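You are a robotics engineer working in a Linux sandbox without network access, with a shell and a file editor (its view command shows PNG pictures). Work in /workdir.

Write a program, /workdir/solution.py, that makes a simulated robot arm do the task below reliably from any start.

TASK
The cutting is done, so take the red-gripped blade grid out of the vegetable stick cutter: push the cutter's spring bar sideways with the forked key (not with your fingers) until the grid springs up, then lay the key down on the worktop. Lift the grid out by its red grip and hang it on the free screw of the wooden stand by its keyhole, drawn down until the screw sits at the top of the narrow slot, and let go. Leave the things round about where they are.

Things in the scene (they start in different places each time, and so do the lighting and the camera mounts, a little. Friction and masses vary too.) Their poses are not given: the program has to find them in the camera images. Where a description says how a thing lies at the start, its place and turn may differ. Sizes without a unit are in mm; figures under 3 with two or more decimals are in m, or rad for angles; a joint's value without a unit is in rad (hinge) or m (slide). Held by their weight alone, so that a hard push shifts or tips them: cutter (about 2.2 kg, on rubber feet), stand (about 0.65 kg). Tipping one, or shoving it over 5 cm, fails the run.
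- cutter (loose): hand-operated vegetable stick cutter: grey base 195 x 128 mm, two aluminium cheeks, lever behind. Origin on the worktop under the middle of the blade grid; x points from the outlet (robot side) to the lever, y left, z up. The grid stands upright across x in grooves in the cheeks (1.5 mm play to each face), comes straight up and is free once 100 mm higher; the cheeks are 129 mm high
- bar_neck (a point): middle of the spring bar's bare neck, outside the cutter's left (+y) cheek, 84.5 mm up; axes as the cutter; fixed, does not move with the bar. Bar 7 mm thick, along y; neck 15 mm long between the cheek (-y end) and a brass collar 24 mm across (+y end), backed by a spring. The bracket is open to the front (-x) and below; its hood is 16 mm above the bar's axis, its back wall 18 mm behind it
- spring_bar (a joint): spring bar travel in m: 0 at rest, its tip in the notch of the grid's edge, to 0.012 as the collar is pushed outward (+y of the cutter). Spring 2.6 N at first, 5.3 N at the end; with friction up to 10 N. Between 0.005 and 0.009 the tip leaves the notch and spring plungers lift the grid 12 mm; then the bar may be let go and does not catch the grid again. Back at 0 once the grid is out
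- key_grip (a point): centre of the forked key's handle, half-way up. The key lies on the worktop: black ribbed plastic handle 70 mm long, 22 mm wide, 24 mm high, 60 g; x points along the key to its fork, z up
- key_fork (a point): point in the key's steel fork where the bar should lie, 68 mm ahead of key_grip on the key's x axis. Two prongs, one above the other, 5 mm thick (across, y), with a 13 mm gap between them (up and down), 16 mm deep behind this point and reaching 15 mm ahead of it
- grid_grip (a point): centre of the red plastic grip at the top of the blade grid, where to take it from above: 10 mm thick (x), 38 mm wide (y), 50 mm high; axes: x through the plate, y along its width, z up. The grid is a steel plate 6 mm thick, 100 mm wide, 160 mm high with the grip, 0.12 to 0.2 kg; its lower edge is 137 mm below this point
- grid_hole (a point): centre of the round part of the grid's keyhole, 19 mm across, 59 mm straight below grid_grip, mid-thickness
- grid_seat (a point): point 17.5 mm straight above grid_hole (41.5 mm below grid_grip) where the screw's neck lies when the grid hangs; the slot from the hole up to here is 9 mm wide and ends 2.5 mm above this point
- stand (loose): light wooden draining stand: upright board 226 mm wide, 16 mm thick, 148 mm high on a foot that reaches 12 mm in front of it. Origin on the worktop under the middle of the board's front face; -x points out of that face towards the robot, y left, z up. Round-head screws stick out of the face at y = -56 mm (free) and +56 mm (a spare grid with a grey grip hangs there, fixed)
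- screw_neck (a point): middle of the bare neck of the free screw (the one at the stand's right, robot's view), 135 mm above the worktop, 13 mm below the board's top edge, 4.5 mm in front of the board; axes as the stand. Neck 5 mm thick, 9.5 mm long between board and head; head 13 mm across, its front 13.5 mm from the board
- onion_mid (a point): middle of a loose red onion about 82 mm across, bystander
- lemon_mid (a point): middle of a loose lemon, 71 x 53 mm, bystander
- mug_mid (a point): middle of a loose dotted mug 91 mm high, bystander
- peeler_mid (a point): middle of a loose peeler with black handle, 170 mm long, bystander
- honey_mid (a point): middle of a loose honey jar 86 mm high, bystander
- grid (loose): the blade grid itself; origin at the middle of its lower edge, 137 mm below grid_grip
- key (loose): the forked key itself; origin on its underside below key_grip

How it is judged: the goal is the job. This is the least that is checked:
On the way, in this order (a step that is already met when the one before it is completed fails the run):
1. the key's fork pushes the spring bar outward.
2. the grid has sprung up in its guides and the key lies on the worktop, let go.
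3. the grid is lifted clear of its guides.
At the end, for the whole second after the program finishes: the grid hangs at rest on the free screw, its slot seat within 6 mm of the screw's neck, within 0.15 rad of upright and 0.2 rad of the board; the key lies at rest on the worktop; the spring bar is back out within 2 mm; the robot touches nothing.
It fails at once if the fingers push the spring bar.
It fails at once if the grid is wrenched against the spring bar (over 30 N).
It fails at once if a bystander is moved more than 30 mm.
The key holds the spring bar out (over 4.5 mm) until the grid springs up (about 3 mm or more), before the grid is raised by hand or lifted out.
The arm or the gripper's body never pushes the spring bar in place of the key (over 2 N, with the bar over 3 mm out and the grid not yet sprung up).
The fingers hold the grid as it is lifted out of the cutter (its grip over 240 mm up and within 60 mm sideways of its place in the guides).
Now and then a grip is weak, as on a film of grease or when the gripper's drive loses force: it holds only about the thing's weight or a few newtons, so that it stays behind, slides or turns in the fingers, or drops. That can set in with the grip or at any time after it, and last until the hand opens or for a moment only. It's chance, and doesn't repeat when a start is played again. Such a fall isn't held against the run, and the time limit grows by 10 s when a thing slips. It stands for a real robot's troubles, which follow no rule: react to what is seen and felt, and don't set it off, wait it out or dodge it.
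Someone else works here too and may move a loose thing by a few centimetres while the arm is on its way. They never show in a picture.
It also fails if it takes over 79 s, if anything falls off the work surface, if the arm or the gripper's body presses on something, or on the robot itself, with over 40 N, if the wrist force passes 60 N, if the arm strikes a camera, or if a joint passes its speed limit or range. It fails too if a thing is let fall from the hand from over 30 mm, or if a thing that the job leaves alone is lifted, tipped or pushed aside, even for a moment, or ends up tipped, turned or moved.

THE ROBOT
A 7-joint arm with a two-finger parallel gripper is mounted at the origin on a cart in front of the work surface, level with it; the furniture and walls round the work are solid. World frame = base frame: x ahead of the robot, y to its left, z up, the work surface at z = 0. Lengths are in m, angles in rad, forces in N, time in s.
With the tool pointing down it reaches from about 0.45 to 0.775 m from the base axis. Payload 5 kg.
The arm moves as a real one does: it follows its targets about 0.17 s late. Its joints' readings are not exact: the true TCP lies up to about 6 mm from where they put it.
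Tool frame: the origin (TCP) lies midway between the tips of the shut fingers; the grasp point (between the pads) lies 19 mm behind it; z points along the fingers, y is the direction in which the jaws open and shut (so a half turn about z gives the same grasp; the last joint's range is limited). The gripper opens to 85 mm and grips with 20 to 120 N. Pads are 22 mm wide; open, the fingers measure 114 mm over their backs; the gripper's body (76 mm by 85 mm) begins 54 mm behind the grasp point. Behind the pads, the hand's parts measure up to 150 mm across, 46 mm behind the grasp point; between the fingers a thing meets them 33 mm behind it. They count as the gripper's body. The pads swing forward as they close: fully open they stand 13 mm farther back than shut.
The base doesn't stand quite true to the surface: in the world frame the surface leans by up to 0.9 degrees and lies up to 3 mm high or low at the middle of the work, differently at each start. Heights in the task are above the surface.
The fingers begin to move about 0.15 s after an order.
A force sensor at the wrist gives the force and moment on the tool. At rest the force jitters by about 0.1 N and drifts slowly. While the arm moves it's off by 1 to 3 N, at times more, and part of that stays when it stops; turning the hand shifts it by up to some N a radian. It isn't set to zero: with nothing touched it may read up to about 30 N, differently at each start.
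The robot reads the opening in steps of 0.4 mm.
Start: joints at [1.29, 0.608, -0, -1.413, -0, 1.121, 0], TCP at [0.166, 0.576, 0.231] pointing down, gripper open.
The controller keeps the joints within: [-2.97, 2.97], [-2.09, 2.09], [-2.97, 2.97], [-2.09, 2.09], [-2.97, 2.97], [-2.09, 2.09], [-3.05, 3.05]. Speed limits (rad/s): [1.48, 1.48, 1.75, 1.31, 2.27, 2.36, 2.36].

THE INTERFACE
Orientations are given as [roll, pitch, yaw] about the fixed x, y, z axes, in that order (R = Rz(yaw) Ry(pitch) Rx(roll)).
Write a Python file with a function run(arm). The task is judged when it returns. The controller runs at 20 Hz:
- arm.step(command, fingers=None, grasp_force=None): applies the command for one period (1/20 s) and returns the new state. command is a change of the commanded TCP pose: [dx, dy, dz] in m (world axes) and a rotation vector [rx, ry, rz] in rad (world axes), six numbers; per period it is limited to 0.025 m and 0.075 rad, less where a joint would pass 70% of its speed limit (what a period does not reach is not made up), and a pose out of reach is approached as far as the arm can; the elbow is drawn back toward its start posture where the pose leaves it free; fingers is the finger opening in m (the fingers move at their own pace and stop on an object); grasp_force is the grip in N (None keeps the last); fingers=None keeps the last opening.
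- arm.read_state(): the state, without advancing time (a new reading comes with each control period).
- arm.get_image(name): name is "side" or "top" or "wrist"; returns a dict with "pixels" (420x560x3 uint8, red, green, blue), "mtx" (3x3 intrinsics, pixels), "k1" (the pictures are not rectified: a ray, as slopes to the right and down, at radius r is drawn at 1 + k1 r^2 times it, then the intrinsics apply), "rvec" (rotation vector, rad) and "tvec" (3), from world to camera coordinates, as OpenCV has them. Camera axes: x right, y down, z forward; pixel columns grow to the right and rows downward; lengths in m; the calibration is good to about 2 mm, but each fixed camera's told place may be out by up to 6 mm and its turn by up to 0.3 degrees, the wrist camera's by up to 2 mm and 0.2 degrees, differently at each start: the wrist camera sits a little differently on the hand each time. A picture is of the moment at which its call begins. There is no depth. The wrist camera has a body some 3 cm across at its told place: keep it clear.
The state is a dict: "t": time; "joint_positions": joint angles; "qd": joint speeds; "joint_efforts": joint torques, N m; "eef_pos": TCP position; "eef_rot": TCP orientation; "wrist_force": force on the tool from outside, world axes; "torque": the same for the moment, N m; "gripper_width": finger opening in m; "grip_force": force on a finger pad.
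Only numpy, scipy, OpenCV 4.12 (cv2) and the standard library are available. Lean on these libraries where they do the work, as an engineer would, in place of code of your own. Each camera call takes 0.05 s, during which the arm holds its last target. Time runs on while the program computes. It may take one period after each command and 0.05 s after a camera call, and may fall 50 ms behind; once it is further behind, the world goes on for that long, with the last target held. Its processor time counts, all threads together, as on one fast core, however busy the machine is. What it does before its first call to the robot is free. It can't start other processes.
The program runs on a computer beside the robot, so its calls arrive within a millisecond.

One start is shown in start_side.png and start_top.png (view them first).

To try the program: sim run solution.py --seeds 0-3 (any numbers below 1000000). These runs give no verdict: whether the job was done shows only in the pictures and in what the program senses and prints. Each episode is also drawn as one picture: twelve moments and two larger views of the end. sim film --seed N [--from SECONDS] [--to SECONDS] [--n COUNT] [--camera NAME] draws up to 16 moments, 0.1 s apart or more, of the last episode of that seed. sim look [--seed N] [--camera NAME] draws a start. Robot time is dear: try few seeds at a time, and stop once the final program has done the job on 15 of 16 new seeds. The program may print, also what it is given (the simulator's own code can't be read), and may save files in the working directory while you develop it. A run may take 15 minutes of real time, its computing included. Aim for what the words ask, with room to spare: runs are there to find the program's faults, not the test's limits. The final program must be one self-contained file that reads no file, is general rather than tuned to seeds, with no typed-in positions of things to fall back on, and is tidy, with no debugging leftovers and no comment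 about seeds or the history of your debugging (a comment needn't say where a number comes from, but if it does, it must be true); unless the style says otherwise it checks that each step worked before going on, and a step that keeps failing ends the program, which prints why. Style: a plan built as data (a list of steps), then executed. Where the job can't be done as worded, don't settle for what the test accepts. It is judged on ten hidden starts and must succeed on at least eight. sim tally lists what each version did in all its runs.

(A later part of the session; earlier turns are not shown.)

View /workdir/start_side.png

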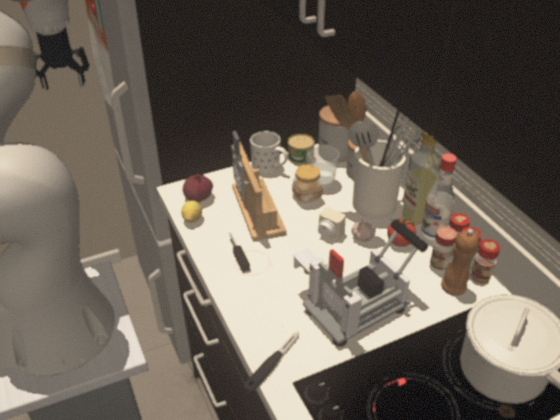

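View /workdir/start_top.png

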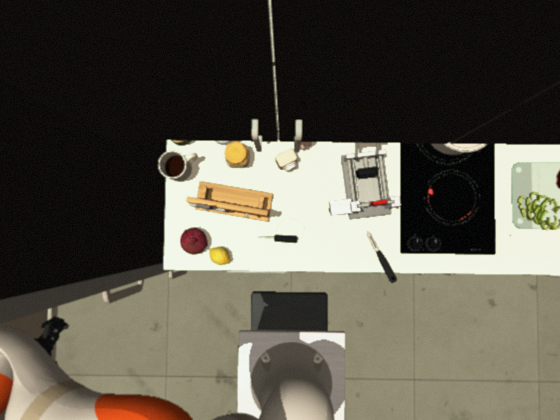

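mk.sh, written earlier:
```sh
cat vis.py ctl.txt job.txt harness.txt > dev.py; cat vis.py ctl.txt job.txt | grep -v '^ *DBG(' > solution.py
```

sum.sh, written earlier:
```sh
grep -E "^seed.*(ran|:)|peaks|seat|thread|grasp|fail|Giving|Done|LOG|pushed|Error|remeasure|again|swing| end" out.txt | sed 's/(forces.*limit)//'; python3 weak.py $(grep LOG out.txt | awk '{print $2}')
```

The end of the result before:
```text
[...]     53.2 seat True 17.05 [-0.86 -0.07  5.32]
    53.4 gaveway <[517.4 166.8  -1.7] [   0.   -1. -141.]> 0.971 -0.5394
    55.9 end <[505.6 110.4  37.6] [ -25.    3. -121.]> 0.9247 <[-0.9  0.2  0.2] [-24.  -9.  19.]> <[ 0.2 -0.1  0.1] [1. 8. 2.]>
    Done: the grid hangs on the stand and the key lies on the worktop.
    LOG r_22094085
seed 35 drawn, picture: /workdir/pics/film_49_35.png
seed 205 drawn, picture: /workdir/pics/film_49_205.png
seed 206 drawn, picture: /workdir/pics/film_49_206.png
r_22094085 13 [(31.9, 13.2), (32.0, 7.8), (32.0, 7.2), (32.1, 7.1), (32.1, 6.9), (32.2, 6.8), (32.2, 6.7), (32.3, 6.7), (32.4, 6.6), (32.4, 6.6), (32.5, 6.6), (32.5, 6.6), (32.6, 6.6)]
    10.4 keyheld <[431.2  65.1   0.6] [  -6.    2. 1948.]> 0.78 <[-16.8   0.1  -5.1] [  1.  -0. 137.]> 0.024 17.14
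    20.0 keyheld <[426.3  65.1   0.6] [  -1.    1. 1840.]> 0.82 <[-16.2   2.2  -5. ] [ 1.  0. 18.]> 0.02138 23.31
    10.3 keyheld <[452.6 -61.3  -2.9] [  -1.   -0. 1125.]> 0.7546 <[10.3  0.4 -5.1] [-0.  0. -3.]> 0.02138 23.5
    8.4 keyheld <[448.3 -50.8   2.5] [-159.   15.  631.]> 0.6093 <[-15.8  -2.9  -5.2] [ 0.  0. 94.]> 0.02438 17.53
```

```bash
cd /workdir && sh mk.sh; md5sum solution.py; grep -c DBG solution.py; awk 'length>120' solution.py | wc -l; cat solution.py
```

```bash
cd /workdir && cat sum.sh ends.py mk.sh; sim tally | tail -30
```

```text
b88cf5af320d82b37bb076db0475c522  solution.py
0
0
"""Frees the cutter's blade grid with the forked key and hangs it on the stand.

The top camera finds the things roughly. Just before each is handled, a model of its outline is
fitted to wrist pictures from a few places. What the hand holds is measured with the same camera,
so the errors of camera and arm largely cancel. PLAN, at the end, lists the steps; run() executes it.
"""
import itertools
from collections import Counter, namedtuple

import cv2
import numpy as np
from scipy.interpolate import PchipInterpolator
from scipy.spatial.transform import Rotation

MM = 1e-3
WORKTOP_X, WORKTOP_Y = (0.34, 0.64), (-0.29, 0.36)      # the free part, between fridge and hob


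# ---------------------------------------------------------------- poses

class Pose:
    """A rigid frame: position p and rotation matrix R."""

    def __init__(self, p, R):
        self.p, self.R = np.array(p, float), R

    @staticmethod
    def upright(p, yaw=0.0):
        return Pose(p, Rotation.from_euler("z", yaw).as_matrix())

    @property
    def yaw(self):
        return np.arctan2(self.R[1, 0], self.R[0, 0])

    def __call__(self, points):
        return np.asarray(points) @ self.R.T + self.p

    def __mul__(self, other):
        return Pose(self(other.p), self.R @ other.R)

    def inv(self):
        return Pose(-self.R.T @ self.p, self.R.T)

    def nudged(self, d):
        """Shifted by d[:3] and turned by the rotation vector d[3:], both in its own axes."""
        return self * Pose(d[:3], cv2.Rodrigues(np.array(d[3:], float))[0])


def at(x=0.0, y=0.0, z=0.0, yaw=0.0, pitch=0.0, roll=0.0):
    """A pose from millimetres."""
    return Pose(np.array([x, y, z]) * MM, Rotation.from_euler("xyz", [roll, pitch, yaw]).as_matrix())


def above(pose, height):
    return Pose(pose.p + [0, 0, height], pose.R)


def level(pose):
    return Pose.upright(pose.p, pose.yaw)


def gap(a, b, lever=0.1):
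    """How far two poses are apart: their distance plus their angle on a lever."""
    return np.linalg.norm(a.p - b.p) + lever * np.linalg.norm(cv2.Rodrigues(a.R.T @ b.R)[0])


def wrap(angle):
    return (angle + np.pi) % (2 * np.pi) - np.pi


# ---------------------------------------------------------------- shapes

Part = namedtuple("Part", "colour cloud lo hi")     # convex: the hull of its cloud
BALL = np.array([d / np.linalg.norm(d) for d in itertools.product((-1, 0, 1), repeat=3) if any(d)])


def part(colour, cloud_mm):
    cloud = np.array(cloud_mm, float) * MM
    return Part(colour, cloud, cloud.min(0), cloud.max(0))


def box(colour, x, y, z, radius=1.0):
    """A box with rounded edges, from its extents in mm."""
    corners = itertools.product(*[(min(e) + radius, max(e) - radius) for e in (x, y, z)])
    return part(colour, np.vstack([c + radius * BALL for c in corners]))


def turned(colour, y, z, profile):
    """A round part along x, from (x, radius) pairs in mm."""
    angles = np.linspace(0, 2 * np.pi, 24, endpoint=False)
    return part(colour, [(x, y + r * np.cos(a), z + r * np.sin(a)) for x, r in profile for a in angles])


def placed(parts, pose):
    return [part(p.colour, pose(p.cloud) / MM) for p in parts]


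# Each thing in its own frame. Parts without a colour only hide what lies behind them.
KEY = [box("black", (-34.7, 34.7), (-10.9, 10.9), (0, 24), 5),
       box("metal", (34.7, 83), (-2.5, 2.5), (1, 23), 0.5)]
GRID = [box("red", (-5, 5), (-19, 19), (110, 160), 3.8),
        box("metal", (-3, 3), (-50, 50), (0, 100.5), 0.3)]
CUTTER = [box("metal", (-15, 23.5), (63.5, 122), (100.5, 106)),     # hood
          box("metal", (-32.5, 162.5), (-64, 64), (9, 25), 3),      # base
          box(None, (14, 160), (-54, 54), (20, 75))]                # rails and pusher
for s in (-1, 1):                                                   # cheeks with their grooves
    CUTTER += [box("metal", (-13.8, 13.8), (s * 52, s * 67.5), (20, 129), 2),
               box("metal", (4.5, 13.8), (s * 44, s * 52), (20, 129)),
               box("metal", (-13.8, -4.5), (s * 44, s * 52), (20, 129))]
STAND = [box("wood", (0, 16), (-113, 113), (5, 148), 3.3),          # board
         box("wood", (-12, 74.7), (-112.5, 112.5), (0, 15), 2),     # foot
         turned("screw", -56, 135, [(-9.5, 6.5), (-11, 6.2), (-12.7, 4.5), (-13.5, 2)]),
         turned("screw", -56, 135, [(0, 2.5), (-9.5, 2.5)]),
         box(None, (-8, 0), (5, 107), (38, 152)),                   # spare grid
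         box(None, (-10, 1), (36, 76), (150, 203)),
         box(None, (16, 62), (-100, -80), (10, 60)),                # braces
         box(None, (16, 62), (80, 100), (10, 60))]
LEMON = [turned("wood", 0, 26.5, [(35.5 * np.cos(a), 26.5 * np.sin(a))      # yellow passes the test for wood
                                  for a in np.linspace(0, np.pi, 11)])]
LEMON_BULK = [box(None, (-34, 34), (-15, 15), (0, 42)), box(None, (-22, 22), (-25, 25), (0, 50))]

GRID_LOCKED, GRID_SPRUNG = at(z=35), at(z=45)       # the grid in the cutter's frame
GRID_ON_BAR = at(z=88)                              # slid back from higher up, onto the bar's tip
LOCKED_CUTTER = placed(GRID, GRID_LOCKED) + CUTTER
SPRUNG_CUTTER = placed(GRID, GRID_SPRUNG) + CUTTER


# ---------------------------------------------------------------- vision

# How far a fit may stray from its prior, in the thing's own axes: along x, y, z, then about them.
ON_WORKTOP = np.array([0.02, 0.02, 0.004, 0.008, 0.008, 0.2])
KEY_GRIPPED = np.array([0.001, 0.001, 0.0002, 0.002, 0.002, 0.01])
KEY_SLIDING = np.array([0.003, 0.001, 0.003, 0.002, 0.05, 0.02])
GRID_GRIPPED = np.array([0.003, 0.002, 0.0005, 0.008, 0.005, 0.01])
GRID_SLIDING = np.array([0.001, 0.005, 0.005, 0.04, 0.003, 0.005])
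GRID_LOOSE = np.array([0.003, 0.005, 0.005, 0.03, 0.02, 0.03])
WELL_SEEN = 0.45                    # share of an outline that must lie on edges
LENS_SPREAD = np.array([0.007, 0.007, 0.005, 0.002])
ARM_SLACK = 0.25 * MM               # error of the arm's readings from one view to the next
PLAIN = ("metal", "screw")          # parts with no telling colour: any edge may be theirs
SEARCH_WEIGHT = {"red": 1.0, "wood": 2.0, "black": 3.0, "metal": 1.0, "screw": 0.2}


def has_colour(rgb, colour):
    r, g, b = rgb[..., 0], rgb[..., 1], rgb[..., 2]
    if colour == "red":
        return (r > 1.7 * g + 5) & (r > 1.7 * b + 5) & (g - b < 0.2 * (r - b))
    return (r > 1.28 * b + 3) & (g - b > 0.22 * (r - b))        # wood


def tint(rgb, colour):
    """How red or how wood-like a colour is, on a log scale that light and shadow change little."""
    return np.log((rgb[..., 0] + 8) / (rgb[..., 1 if colour == "red" else 2] + 8))


class Lens:
    """What is known so far of a camera's error: a small turn, and a share of its focal length."""

    def __init__(self):
        self.error = np.zeros(4)


class View:
    """One picture with its camera. `usable` is 0 where the picture must not be trusted."""

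    def __init__(self, image, lens=None):
        self.rgb = cv2.GaussianBlur(image["pixels"].astype(np.float32), (0, 0), 0.7)
        few = self.rgb[::6, ::6].reshape(-1, 3)
        white = np.median(few[few.min(1) >= np.percentile(few.min(1), 75)], axis=0)
        self.rgb *= white.mean() / white        # the worktop is the white reference
        self.K, self.k1 = np.array(image["mtx"]), float(image["k1"])
        self.camera = Pose(np.ravel(image["tvec"]), cv2.Rodrigues(np.array(image["rvec"]))[0]).inv()
        self.lens = lens or Lens()
        self.usable = np.zeros(self.rgb.shape[:2], np.float32)
        self.usable[4:-4, 4:-4] = 1

    def project(self, points, error=None):
        """Pixel positions of world points; written out, since the searches project whole grids of poses."""
        error = self.lens.error if error is None else error
        q = (points - self.camera.p) @ (self.camera.R @ cv2.Rodrigues(error[:3])[0])
        slope = np.clip(q[..., :2] / np.maximum(q[..., 2:], 1e-3), -1.2, 1.2)
        r2 = slope[..., :1] ** 2 + slope[..., 1:] ** 2
        return slope * (1 + self.k1 * r2) * (np.diag(self.K)[:2] * (1 + error[3])) + self.K[:2, 2]

    def pixel_size(self, point):
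        return np.linalg.norm(point - self.camera.p) / self.K[0, 0]

    def hide(self, points):
        """Masks out a convex body, as far as it lies ahead of the camera."""
        ends = points[np.unique((points @ BALL.T).argmax(0))]
        shares = np.linspace(0, 1, 12)[:, None, None, None]
        filled = (shares * ends[:, None] + (1 - shares) * ends).reshape(-1, 3)
        q = self.camera.inv()(filled)
        filled = filled[np.abs(q[:, :2]).max(1) < 1.2 * q[:, 2]]
        if len(filled):
            cv2.fillConvexPoly(self.usable, cv2.convexHull(self.project(filled).astype(np.int32)), 0)


def sample(picture, uv):
    """Picture values at a rows x columns x 2 array of pixel positions; 0 outside."""
    return cv2.remap(picture, uv.astype(np.float32), None, cv2.INTER_LINEAR)


def outline(parts, pose, view, spacing):
    """The parts' outline in a view: points (thing's frame), outward normals (image), colours."""
    eye = pose.inv()(view.camera.p)
    points, normals, owner = [], [], []
    for i, piece in enumerate(parts):
        if piece.colour is None:
            continue
        world = pose(piece.cloud)
        uv = view.project(world)
        hull = cv2.convexHull(uv.astype(np.float32), returnPoints=False).ravel()
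        a, b = hull, np.roll(hull, -1)
        side = uv[b] - uv[a]
        length = np.linalg.norm(side, axis=1) + 1e-9
        end = np.cumsum(length)
        stride = spacing / 3 if piece.colour == "screw" else spacing
        along = np.arange(stride / 2, end[-1], stride)
        k = np.searchsorted(end, along)
        share = 1 - (end[k] - along) / length[k]
        depth = np.maximum((world - view.camera.p) @ view.camera.R[:, 2], 1e-3)
        share = share * depth[a[k]] / (share * depth[a[k]] + (1 - share) * depth[b[k]])
        points.append(piece.cloud[a[k]] + share[:, None] * (piece.cloud[b[k]] - piece.cloud[a[k]]))
        normals.append(side[k][:, ::-1] * [1, -1] / length[k, None])
        owner.append(np.full(len(k), i))
    points, normals, owner = np.vstack(points), np.vstack(normals), np.concatenate(owner)
    seen = np.ones(len(points), bool)
    for i, piece in enumerate(parts):
        t = (np.stack([piece.lo, piece.hi])[:, None] - eye) / (points - eye + 1e-12)
        enter, leave = t.min(0).max(1), t.max(0).min(1)
        joined = np.all((points > piece.lo - 0.5 * MM) & (points < piece.hi + 0.5 * MM), axis=1)
        joined &= np.array([p.colour in PLAIN or p.colour == piece.colour for p in parts])[owner]
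        seen &= (owner == i) | ~(joined | ((enter < leave) & (enter < 0.995)))
    return points[seen], normals[seen], np.array([str(p.colour) for p in parts])[owner[seen]]


def search(parts, view, places, yaws, step):
    """The upright pose, of all places and yaws, whose outline lies best on the picture's edges."""
    middle = places.mean(0)
    blur = max(1.0, 0.6 * step / view.pixel_size(middle + parts[0].cloud.mean(0)))
    slopes = {}
    for colour in {p.colour for p in parts} - {None}:
        if colour in PLAIN:
            shade = 3 * np.log(view.rgb[..., 1] + 30)
        elif colour == "black":
            shade = -0.8 * np.log(view.rgb[..., 0] + 25)
        elif colour == "wood":
            shade = np.clip(2 * tint(view.rgb, colour), 0, 1.2)
        else:
            shade = has_colour(view.rgb, colour).astype(np.float32)
        shade = cv2.GaussianBlur(shade, (0, 0), blur) * float(2.5 * blur / 8)
        slopes[colour] = cv2.merge([cv2.Sobel(shade, -1, 1, 0), cv2.Sobel(shade, -1, 0, 1)]) * view.usable[..., None]
    best_score, best = -np.inf, None
    for yaw in yaws:
        pose = Pose.upright(middle, yaw)
        points, normals, colours = outline(parts, pose, view, min(2.0 * blur, 12))
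        uv = view.project((points @ pose.R.T)[None] + places[:, None])
        ahead = np.diff(view.project(pose([(0, 0, 0), (0.01, 0, 0)])), axis=0)[0]
        bearing = np.arctan2(normals[:, 1], normals[:, 0]) - np.arctan2(ahead[1], ahead[0])
        facing = np.round(bearing / (np.pi / 2)).astype(int) % 4
        score = np.zeros(len(places))
        for colour in np.unique(colours):
            own = colours == colour
            fall = -np.einsum("ijk,jk->ij", sample(slopes[colour], uv[:, own]), normals[own])
            fall = np.minimum(np.abs(fall) if colour in PLAIN else fall, 1)
            weight = np.bincount(facing[own])[facing[own]] ** -0.5      # short sides count too
            score += fall @ weight / weight.sum() * SEARCH_WEIGHT[colour]
            if colour == "black":                   # other dark handles are longer: demand every side
                score += 3 * np.min([fall[:, facing[own] == f].mean(1) for f in set(facing[own])], axis=0)
        if score.max() > best_score:
            best_score, best = score.max(), Pose.upright(places[score.argmax()], yaw)
    return best


def steps(reach, step):
    n = int(round(reach / step))
    return np.arange(-n, n + 1) * step


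def search_near(parts, view, guess, reach, turn):
    """Coarse-to-fine search round a guess."""
    size = max(np.abs(p.cloud[:, :2]).max() for p in parts)
    for step in (5 * MM, 1.5 * MM):
        shifts = np.array([(x, y, 0) for x in steps(reach, step) for y in steps(reach, step)])
        guess = search(parts, view, guess.p + shifts, guess.yaw + steps(turn, 1.5 * step / size), step)
        reach, turn = 1.2 * step, 1.8 * step / size
    return guess


def match_edges(parts, pose, view, reach, lens_error=None):
    """Pairs each outline point with a near, strong edge of its colour within `reach` pixels across it.

    Returns points, normals, the edges' pixel positions, and how many points were looked for.
    """
    points, normals, colours = outline(parts, pose, view, 4.0)
    if len(points) == 0:
        return points, normals, normals, 0
    uv = view.project(pose(points), lens_error)
    offsets = steps(reach + 3, 0.5)
    across = uv[:, None] + offsets[:, None] * normals[:, None]
    rgb = sample(view.rgb, across)
    usable = sample(view.usable, across).min(1) > 0.99
    first = np.gradient(cv2.GaussianBlur(rgb, (5, 1), 1.0), 0.5, axis=1)
    second = np.gradient(first, 0.5, axis=1) * (colours == "metal")[:, None, None]
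    slope = np.sqrt((first ** 2 + second ** 2).sum(2))      # metal on the worktop shows only a thin line
    before, here, after = slope[:, 4:-6], slope[:, 5:-5], slope[:, 6:-4]
    edge = (here >= before) & (here > after) & (here > 4) & usable[:, None]
    for colour in set(colours) - set(PLAIN):
        own = colours == colour
        if colour == "black":
            shade = rgb[own, :, 0]
            dark = np.percentile(shade.min(1), 80) + 18
            edge[own] &= (shade[:, :-10] < dark) & (shade[:, 10:] > 1.3 * shade[:, :-10] + 8)
        elif colour == "red":
            shade = tint(rgb[own], colour)
            edge[own] &= (shade[:, :-10] > 0.3) & (shade[:, 10:] < 0.7 * shade[:, :-10])
< truncated lines 321-861 >
...),
                                              lambda c: self.bring(FORK, c * BEFORE_BAR)], mind_grip=True)
        if self.slipped():
            raise Trouble("the key has moved in the fingers", resume="pick up the key")
        neck = self.where["cutter"] * BAR_NECK

        def fork_at(x, y=0.0):
            return self.bring(FORK, neck * at(x, y))

        before, sprung, felt_spring = self.side_patch(), False, False
        blocked = hand.feel(fork_at(-33), fork_at(1), speed=0.035, limit=5)
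        if not blocked:
            hand.settle()
            unloaded = hand.force
            for travel in (15.5, 17, 18.5):     # 5 mm to the collar, then the bar's travel
                at_stop = hand.feel(fork_at(1, travel), speed=0.014, limit=13, zero=unloaded)
                hand.wait(0.25)
                sprung = rows_risen(before, self.side_patch()) >= 3
                if sprung or at_stop:
                    break
            felt_spring = (unloaded - hand.force) @ neck.R[:, 1] > 3 and not hand.weakened
            hand.retreat(fork_at(1))
        hand.retreat(fork_at(-40), speed=0.08)
        if not (sprung or felt_spring):         # if only felt, the wrist camera confirms it before the grid is gripped
            raise Trouble("the fork did not go over the bar" if blocked else "the grid did not spring up",
                          resume="pick up the key")

    def room_for_key(self, hand_pose):
        key = (hand_pose * self.in_hand)([(x * MM, 0, 0.012) for x in (-35, 0, 35, 60, 83)])
        return min(self.clearance(hand_pose),
                   *(distance(parts, self.where[name], key).min() for name, parts in OBSTACLES))

    def go_over_free_place(self):
        """Carries the key over where it lay, or, in a weak grip, stays if there is room below."""
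        hand, place = self.hand, self.key_place
        height = hand.pose.p[2] - place.p[2]
        if np.linalg.norm((hand.pose.p - place.p)[:2]) < 0.01:
            return place
        below = in_reach(Pose(hand.pose.p - [0.015, 0, height], hand.pose.R))
        if hand.weakened and self.room_for_key(below) > 0.003:
            hand.hop(above(below, height))
            return below
        hand.hop(above(place, max(height, 0.22 if self.slipped() else 0.17)))
        self.refresh("stand", STAND, self.look())
        nearby = [in_reach(Pose(place.p + [x, y, 0], place.R)) for x in steps(0.02, 0.01) for y in steps(0.04, 0.02)]
        return max(nearby, key=lambda p: min(self.room_for_key(p), 0.008) - 0.05 * gap(p, place))

    def put_key_down(self):
        """Lowers the key onto the worktop, the last of the way by feel, and lets go."""
        hand = self.hand
        if hand.opening > 0.003:
            place = self.go_over_free_place()
            dangling = 0.075            # how much lower a key can reach that has turned in the fingers
            doubt = dangling if hand.weakened or self.slipped() else min(self.slip() + 0.003, dangling)
            if hand.pose.p[2] > place.p[2] + doubt:
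                hand.hop(above(place, doubt), speed=0.25, mind_grip=not hand.weakened)
            for height, speed, limit in [(dangling, 0.15, 12), (0.02, 0.025, 5), (0, 0.006, 3)]:
                if (hand.target.p[2] > place.p[2] + height + 0.5 * MM
                        and hand.feel(above(place, height), speed=speed, limit=limit, along=UP)):
                    break
            self.where["key"] = level(place * self.in_hand)
        self.held = None
        hand.fingers(OPEN)
        hand.hop(above(hand.target, max(0.1 - hand.target.p[2], 0)))

    def lay_key(self):
        if self.held:
            self.put_key_down()
        if locate(KEY, self.worktop_only(self.hand.look()), self.where["key"])[1] < WELL_SEEN:
            self.find_key_again()

    # ------------------------------------------------------------ the grid

    def grid_in_guides(self):
        """The grid's pose in the cutter's frame after it has slid back."""
        cutter, views = self.where["cutter"], []
        for station in (at(-15, 20, 265, -np.pi / 2), at(-70, 50, 275, -np.pi / 2)):
            self.hand.hop(level(cutter) * station)
            views.append(self.hand.look())
        cutter, _ = locate(CUTTER, views[-1], cutter)
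        starts = [GRID_SPRUNG] + [GRID_ON_BAR * at(z=-50 * roll, roll=roll) for roll in (0, 0.05, 0.1)]
        fits = [fit(GRID[:1], views, cutter * start, GRID_LOOSE, reaches=(12, 6, 3, 2)) for start in starts]
        grid, shares = max(fits, key=lambda f: min(f[1]))
        if min(shares) < WELL_SEEN:
            raise Hopeless("the grid has fallen out of its guides")
        return GRID_SPRUNG if gap(cutter.inv() * grid, GRID_SPRUNG) < 8 * MM else cutter.inv() * grid

    def grip_grid(self):
        hand = self.hand
        grid = self.grid_in_guides() if self.grid_slid else GRID_SPRUNG
        parts, over = placed(GRID, grid) + CUTTER, Pose.upright([0, 0, grid.p[2]])

        def grasp(cutter):
            return cutter * grid * GRID_GRASP * at(y=-hand.eye(self.jaws_from_eye)[1] / MM)

        self.survey("cutter", parts, [lambda c: level(c) * over * at(-70, 60, 205, -np.pi / 2),
                                      lambda c: level(c) * over * at(-12, 0, 175, -np.pi / 2), grasp])
        cutter, view = self.where["cutter"], hand.look()
        free, locked = (best_fit(model, view, [cutter], ON_WORKTOP)[1] for model in (parts, LOCKED_CUTTER))
        if locked > free and not self.grid_slid:
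            hand.hop(above(hand.target, 0.08))
            raise Trouble("the grid is still locked", resume="pick up the key")
        hand.retreat(grasp(cutter))
        hand.grip(FIRM_GRIP)
        view = hand.picture()
        pose, (share,) = fit(GRID[:1], [view], cutter * grid, GRID_GRIPPED)
        if hand.weakened or share < WELL_SEEN or not 0.006 < hand.opening < 0.014:
            hand.fingers(OPEN)
            raise Trouble("the fingers have no sound hold on the red grip")
        self.note_held(GRID, pose)

    def remeasure_grid(self, swing):
        """Finds the grid again after it has slid between the pads, or swung by up to `swing`."""
        view, sideways = self.hand.picture(), self.hand.eye(self.jaws_from_eye)[1] / MM
        spread = GRID_SLIDING * [1, 1, 1, 1 if swing else 0.1, 1, 1]
        starts = [self.hand.pose * self.in_hand] + [
            self.hand.pose * at(0, sideways, 15, pitch=turn) * at(z=-15 - drop) * GRID_GRASP.inv()
            for drop in range(0, 41, 5) for turn in steps(swing, 0.08)]
        fits = [fit(GRID, [view], start, spread, reaches=(8, 4, 2)) for start in starts]
        pose, _ = max(fits, key=lambda f: ends_seen(GRID, f[0], view) + 10 * f[1][0])
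        self.note_held(GRID, pose)

    def follow_grid(self):
        self.check_grip()
        if self.slipped():
            self.remeasure_grid(swing=0.24)

    def grid_height(self):
        """Of the held grid's lower edge in the cutter, in mm."""
        return self.offset(at(), self.where["cutter"])[2] / MM

    def lift_grid(self):
        hand, start, start_height = self.hand, self.hand.target, self.grid_height()
        lean = np.clip((start.p[0] - WRIST_X_BY_CABINET) / 0.42, 0, 0.02)   # within the play of the grooves
        mouth = self.where["cutter"] * at(z=110)

        def lifted(height):
            return mouth * at(pitch=-lean) * at(z=height - start_height) * mouth.inv() * start

        stopped = hand.feel(lifted(start_height + 15), lifted(110), speed=0.075, limit=14, ramp=0.3, mind_grip=True)
        hand.settle()
        slid = hand.weakened or hand.opening < 0.004 or self.slipped()
        if stopped or slid:                 # it is still in its guides, and can be set down there
            self.set_grid_back()
            raise Trouble("the grip on the grid gave way" if slid else "the grid sticks", resume="grip the grid")
        if hand.feel(lifted(147), speed=0.1, limit=14, ramp=0.3):
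            raise Hopeless("the grid caught at the top of its guides")

    def set_grid_back(self):
        """Lowers the grid onto the plungers, or onto the bar if it is past that, and lets go."""
        hand = self.hand
        if hand.opening > 0.004:
            self.remeasure_grid(swing=0)
            height, bar = self.grid_height(), GRID_ON_BAR.p[2] / MM
            rest = bar if height > bar - 8 else GRID_SPRUNG.p[2] / MM
            if height > rest + 4:
                down = self.where["cutter"].R[:, 2] * (rest + 4 - height) * MM
                hand.feel(Pose(hand.target.p + down, hand.target.R), speed=0.02, limit=6, along=UP)
        self.held, self.grid_slid = None, True
        hand.fingers(OPEN)

    def before_screw(self, stand, x, y, z):
        return self.bring(HOLE, stand * SCREW_NECK * at(x, y, z))

    def carry_grid(self):
        """Across to the stand, drawn back from the handles of the wall cabinet."""
        start, goal = self.hand.target, self.before_screw(level(self.where["stand"]), -100, -10, 55)
        x, z = min(start.p[0], WRIST_X_IN_TRANSIT), start.p[2]
        self.hand.move(Pose([x, start.p[1] + 0.02, z], start.R), Pose([goal.p[0], goal.p[1], z - 0.01], goal.R), goal,
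                       speed=0.25, ramp=0.5)
        self.check_grip()

    def stand_gave_way(self):
        """Whether the screw has been pushed back: the stand slides at a force too small to feel."""
        before = self.where["stand"]
        view = self.look()
        now, share = locate(STAND, view, before)
        push = (before * SCREW_NECK).inv()(now(SCREW_NECK.p))[0]
        if share < WELL_SEEN or push < 2 * MM:
            return False
        self.stand_pushed += push
        self.where["stand"] = Pose([*now.p[:2], before.p[2]], at(yaw=now.yaw - before.yaw).R @ before.R)
        return True

    def try_keyhole(self, y, z):
        """One try to pass the keyhole over the screw's head, aimed y, z mm off; backs out if it fails."""
        hand, stand = self.hand, self.where["stand"]
        hand.move(self.before_screw(stand, -15, y, z), speed=0.05, ramp=0.15)
        for goal in (-4, 0):        # just past the head, then the middle of the neck
            touched = hand.feel(self.before_screw(stand, goal, y, z), speed=0.016, limit=1.5, along=-stand.R[:, 0])
            hand.wait(0.1)
            depth = self.offset(HOLE, stand * SCREW_NECK)[0] / MM
            if self.stand_gave_way() or (touched and depth < -3.5):
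                hand.retreat(self.before_screw(stand, -16, y, z))
                hand.settle()
                return False
        if touched:                 # on the board
            hand.retreat(self.before_screw(stand, depth - 1, y, z))
        return True

    def thread_grid(self):
        self.follow_grid()
        self.survey("stand", STAND, [lambda s: self.before_screw(level(s), -100, -10, 55),
                                     lambda s: self.before_screw(level(s), -42, 55, 50),
                                     lambda s: self.before_screw(s, -26, 0, 0)], speed=0.18)
        for y, z in [(0, 0), (0, 3.5), (0, -3.5), (3, 0), (-3, 0)]:
            self.follow_grid()
            if self.try_keyhole(y, z):
                return
            if self.stand_pushed > 0.025:
                raise Hopeless("the keyhole misses the screw, and more tries would shove the stand too far")
        self.hand.retreat(self.before_screw(self.where["stand"], -40, 0, 0))
        raise Trouble("the keyhole does not go over the screw's head")

    def draw_down(self):
        hand, into_board = self.hand, self.where["stand"].R[:, 0]
        top, hanging = hand.target, hand.wait(0.15)
        touched = (hand.feel(top * at(z=-13), speed=0.014, limit=3, along=UP, zero=hanging)
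                   or hand.feel(top * at(z=-24), speed=0.006, limit=2.2, along=UP, zero=hanging))
        travel = (top.p - hand.pose.p)[2] / MM
        if hand.opening < 0.004 or (hand.weakened and not touched):
            return                  # a weak grip leaves the grid on the screw without a telling force
        if not touched or travel < SLOT - 5 or self.stand_gave_way():
            hand.retreat(top, speed=0.02)
            hand.feel(Pose(top.p - 0.04 * into_board, top.R), speed=0.02, limit=1.5, along=into_board)
            raise Trouble("the screw did not come to the top of the slot", resume="put the keyhole over the screw")

    def let_go(self):
        """Opens and leaves upward, leaning back so that the wrist misses the cabinet's handles."""
        hand = self.hand
        self.held = None
        hand.fingers(0.04)
        back = -self.where["stand"].R[:, 0]
        leaning = Pose(hand.target.p, at(pitch=-0.08).R @ hand.target.R)
        away = Pose(hand.target.p + 0.065 * UP + 0.055 * back, hand.target.R)
        hand.move(above(leaning, 0.02), above(leaning, 0.06), away, speed=0.15, ramp=0.2)

    def check_hanging(self):
        view = self.hand.look()
        for _ in range(8):          # until it has stopped swinging
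            self.hand.wait(0.15)
            earlier, view = view, self.hand.look()
            change = cv2.blur(tint(view.rgb, "red") - tint(earlier.rgb, "red"), (3, 3)) * view.usable
            if (np.abs(change) > 0.3).sum() < 30:
                break
        stand, _ = locate(STAND, view, self.where["stand"])
        seat = HOLE * at(z=SLOT)
        grid, (share,) = fit(GRID, [view], stand * SCREW_NECK * seat.inv(), GRID_LOOSE, reaches=(10, 6, 3, 2))
        if share < WELL_SEEN or np.linalg.norm(grid(seat.p) - stand(SCREW_NECK.p)) > 5 * MM:
            self.hand.wait(0.5)
            raise Trouble("the grid is not seen hanging on the screw")


Step = namedtuple("Step", "name action tries")

PLAN = [
    Step("find the things", Job.find_things, 2),
    Step("swing over the worktop", Job.swing_in, 1),
    Step("pick up the key", Job.pick_key, 4),
    Step("push the spring bar with the key", Job.push_bar, 3),
    Step("lay the key down", Job.lay_key, 2),
    Step("grip the grid", Job.grip_grid, 3),
    Step("lift the grid out", Job.lift_grid, 3),
    Step("carry the grid to the stand", Job.carry_grid, 2),
    Step("put the keyhole over the screw", Job.thread_grid, 2),
    Step("draw the grid down", Job.draw_down, 3),
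    Step("let go", Job.let_go, 1),
    Step("check that the grid hangs", Job.check_hanging, 2),
]


def run(arm):
    job, names = Job(arm), [step.name for step in PLAN]
    failures, index = Counter(), 0
    while index < len(PLAN):
        step = PLAN[index]
        try:
            step.action(job)
            index += 1
        except Trouble as trouble:
            failures[step.name] += 1
            if isinstance(trouble, Hopeless) or failures[step.name] >= step.tries:
                print(f"Giving up at '{step.name}': {trouble}")
                return
            print(f"'{step.name}' failed, trying again: {trouble}")
            index = names.index(trouble.resume or step.name)
    print("Done: the grid hangs on the stand and the key lies on the worktop.")
```

```text
grep -E "^seed.*(ran|:)|peaks|seat|thread|grasp|fail|Giving|Done|LOG|pushed|Error|remeasure|again| end|gaveway|sprung|INJECT|guides" out.txt | sed 's/(forces.*limit)//'; python3 weak.py $(grep LOG out.txt | awk '{print $2}')
import sys,glob,cv2,os;from zoom import grid
o=[]
for s in range(int(sys.argv[1]),int(sys.argv[2])+1):
    a=cv2.imread(max(glob.glob('pics/film_*_%d.png'%s),key=os.path.getmtime))[675:,:600,::-1].copy();cv2.putText(a,str(s),(500,30),0,1,(0,255,255),2);o.append(a)
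grid(o,3 if len(o)<7 else 4)
cat vis.py ctl.txt job.txt harness.txt > dev.py; cat vis.py ctl.txt job.txt | grep -v '^ *DBG(' > solution.py
versions 1-5: 5 runs
version 6, dev.py: 4 runs, on seeds 1-4; peak wrist force 19 N, highest fall 0 mm, largest shift of a thing to be left alone 0 mm
version 7, probe.py: 4 runs, on seeds 2,5-6,8; peak wrist force 19 N, highest fall 0 mm, largest shift of a thing to be left alone 0 mm
version 8, dev.py: 6 runs, on seeds 8,11,17,21,23,25; peak wrist force 10 N, highest fall 0 mm, largest shift of a thing to be left alone 0 mm
version 9, injA.py: 3 runs, on seeds 31-33; peak wrist force 17 N, highest fall 169 mm, largest shift of a thing to be left alone 0 mm
version 10, injB.py: 1 runs, on seeds 34; peak wrist force 5 N, highest fall 19 mm, largest shift of a thing to be left alone 0 mm
version 11, injB.py: 2 runs, on seeds 34-35; peak wrist force 62 N, highest fall 31 mm, largest shift of a thing to be left alone 0 mm
version 12, injB.py: 2 runs, on seeds 34-35; peak wrist force 9 N, highest fall 2 mm, largest shift of a thing to be left alone 0 mm
version 13, injC.py: 1 runs, on seeds 18; peak wrist force 15 N, highest fall 0 mm, largest shift of a thing to be left alone 0 mm
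version 14, solution.py: 6 runs, on seeds 100-105; peak wrist force 8 N, highest fall 0 mm, largest shift of a thing to be left alone 0 mm
version 15, solution.py: 8 runs, on seeds 200-207; peak wrist force 20 N, highest fall 0 mm, largest shift of a thing to be left alone 0 mm
version 16, dev.py: 4 runs, on seeds 202,205-207; peak wrist force 7 N, highest fall 0 mm, largest shift of a thing to be left alone 0 mm
version 17, dev.py: 3 runs, on seeds 35,205-206; peak wrist force 15 N, highest fall 0 mm, largest shift of a thing to be left alone 0 mm
The program as it stands hasn't run.
```

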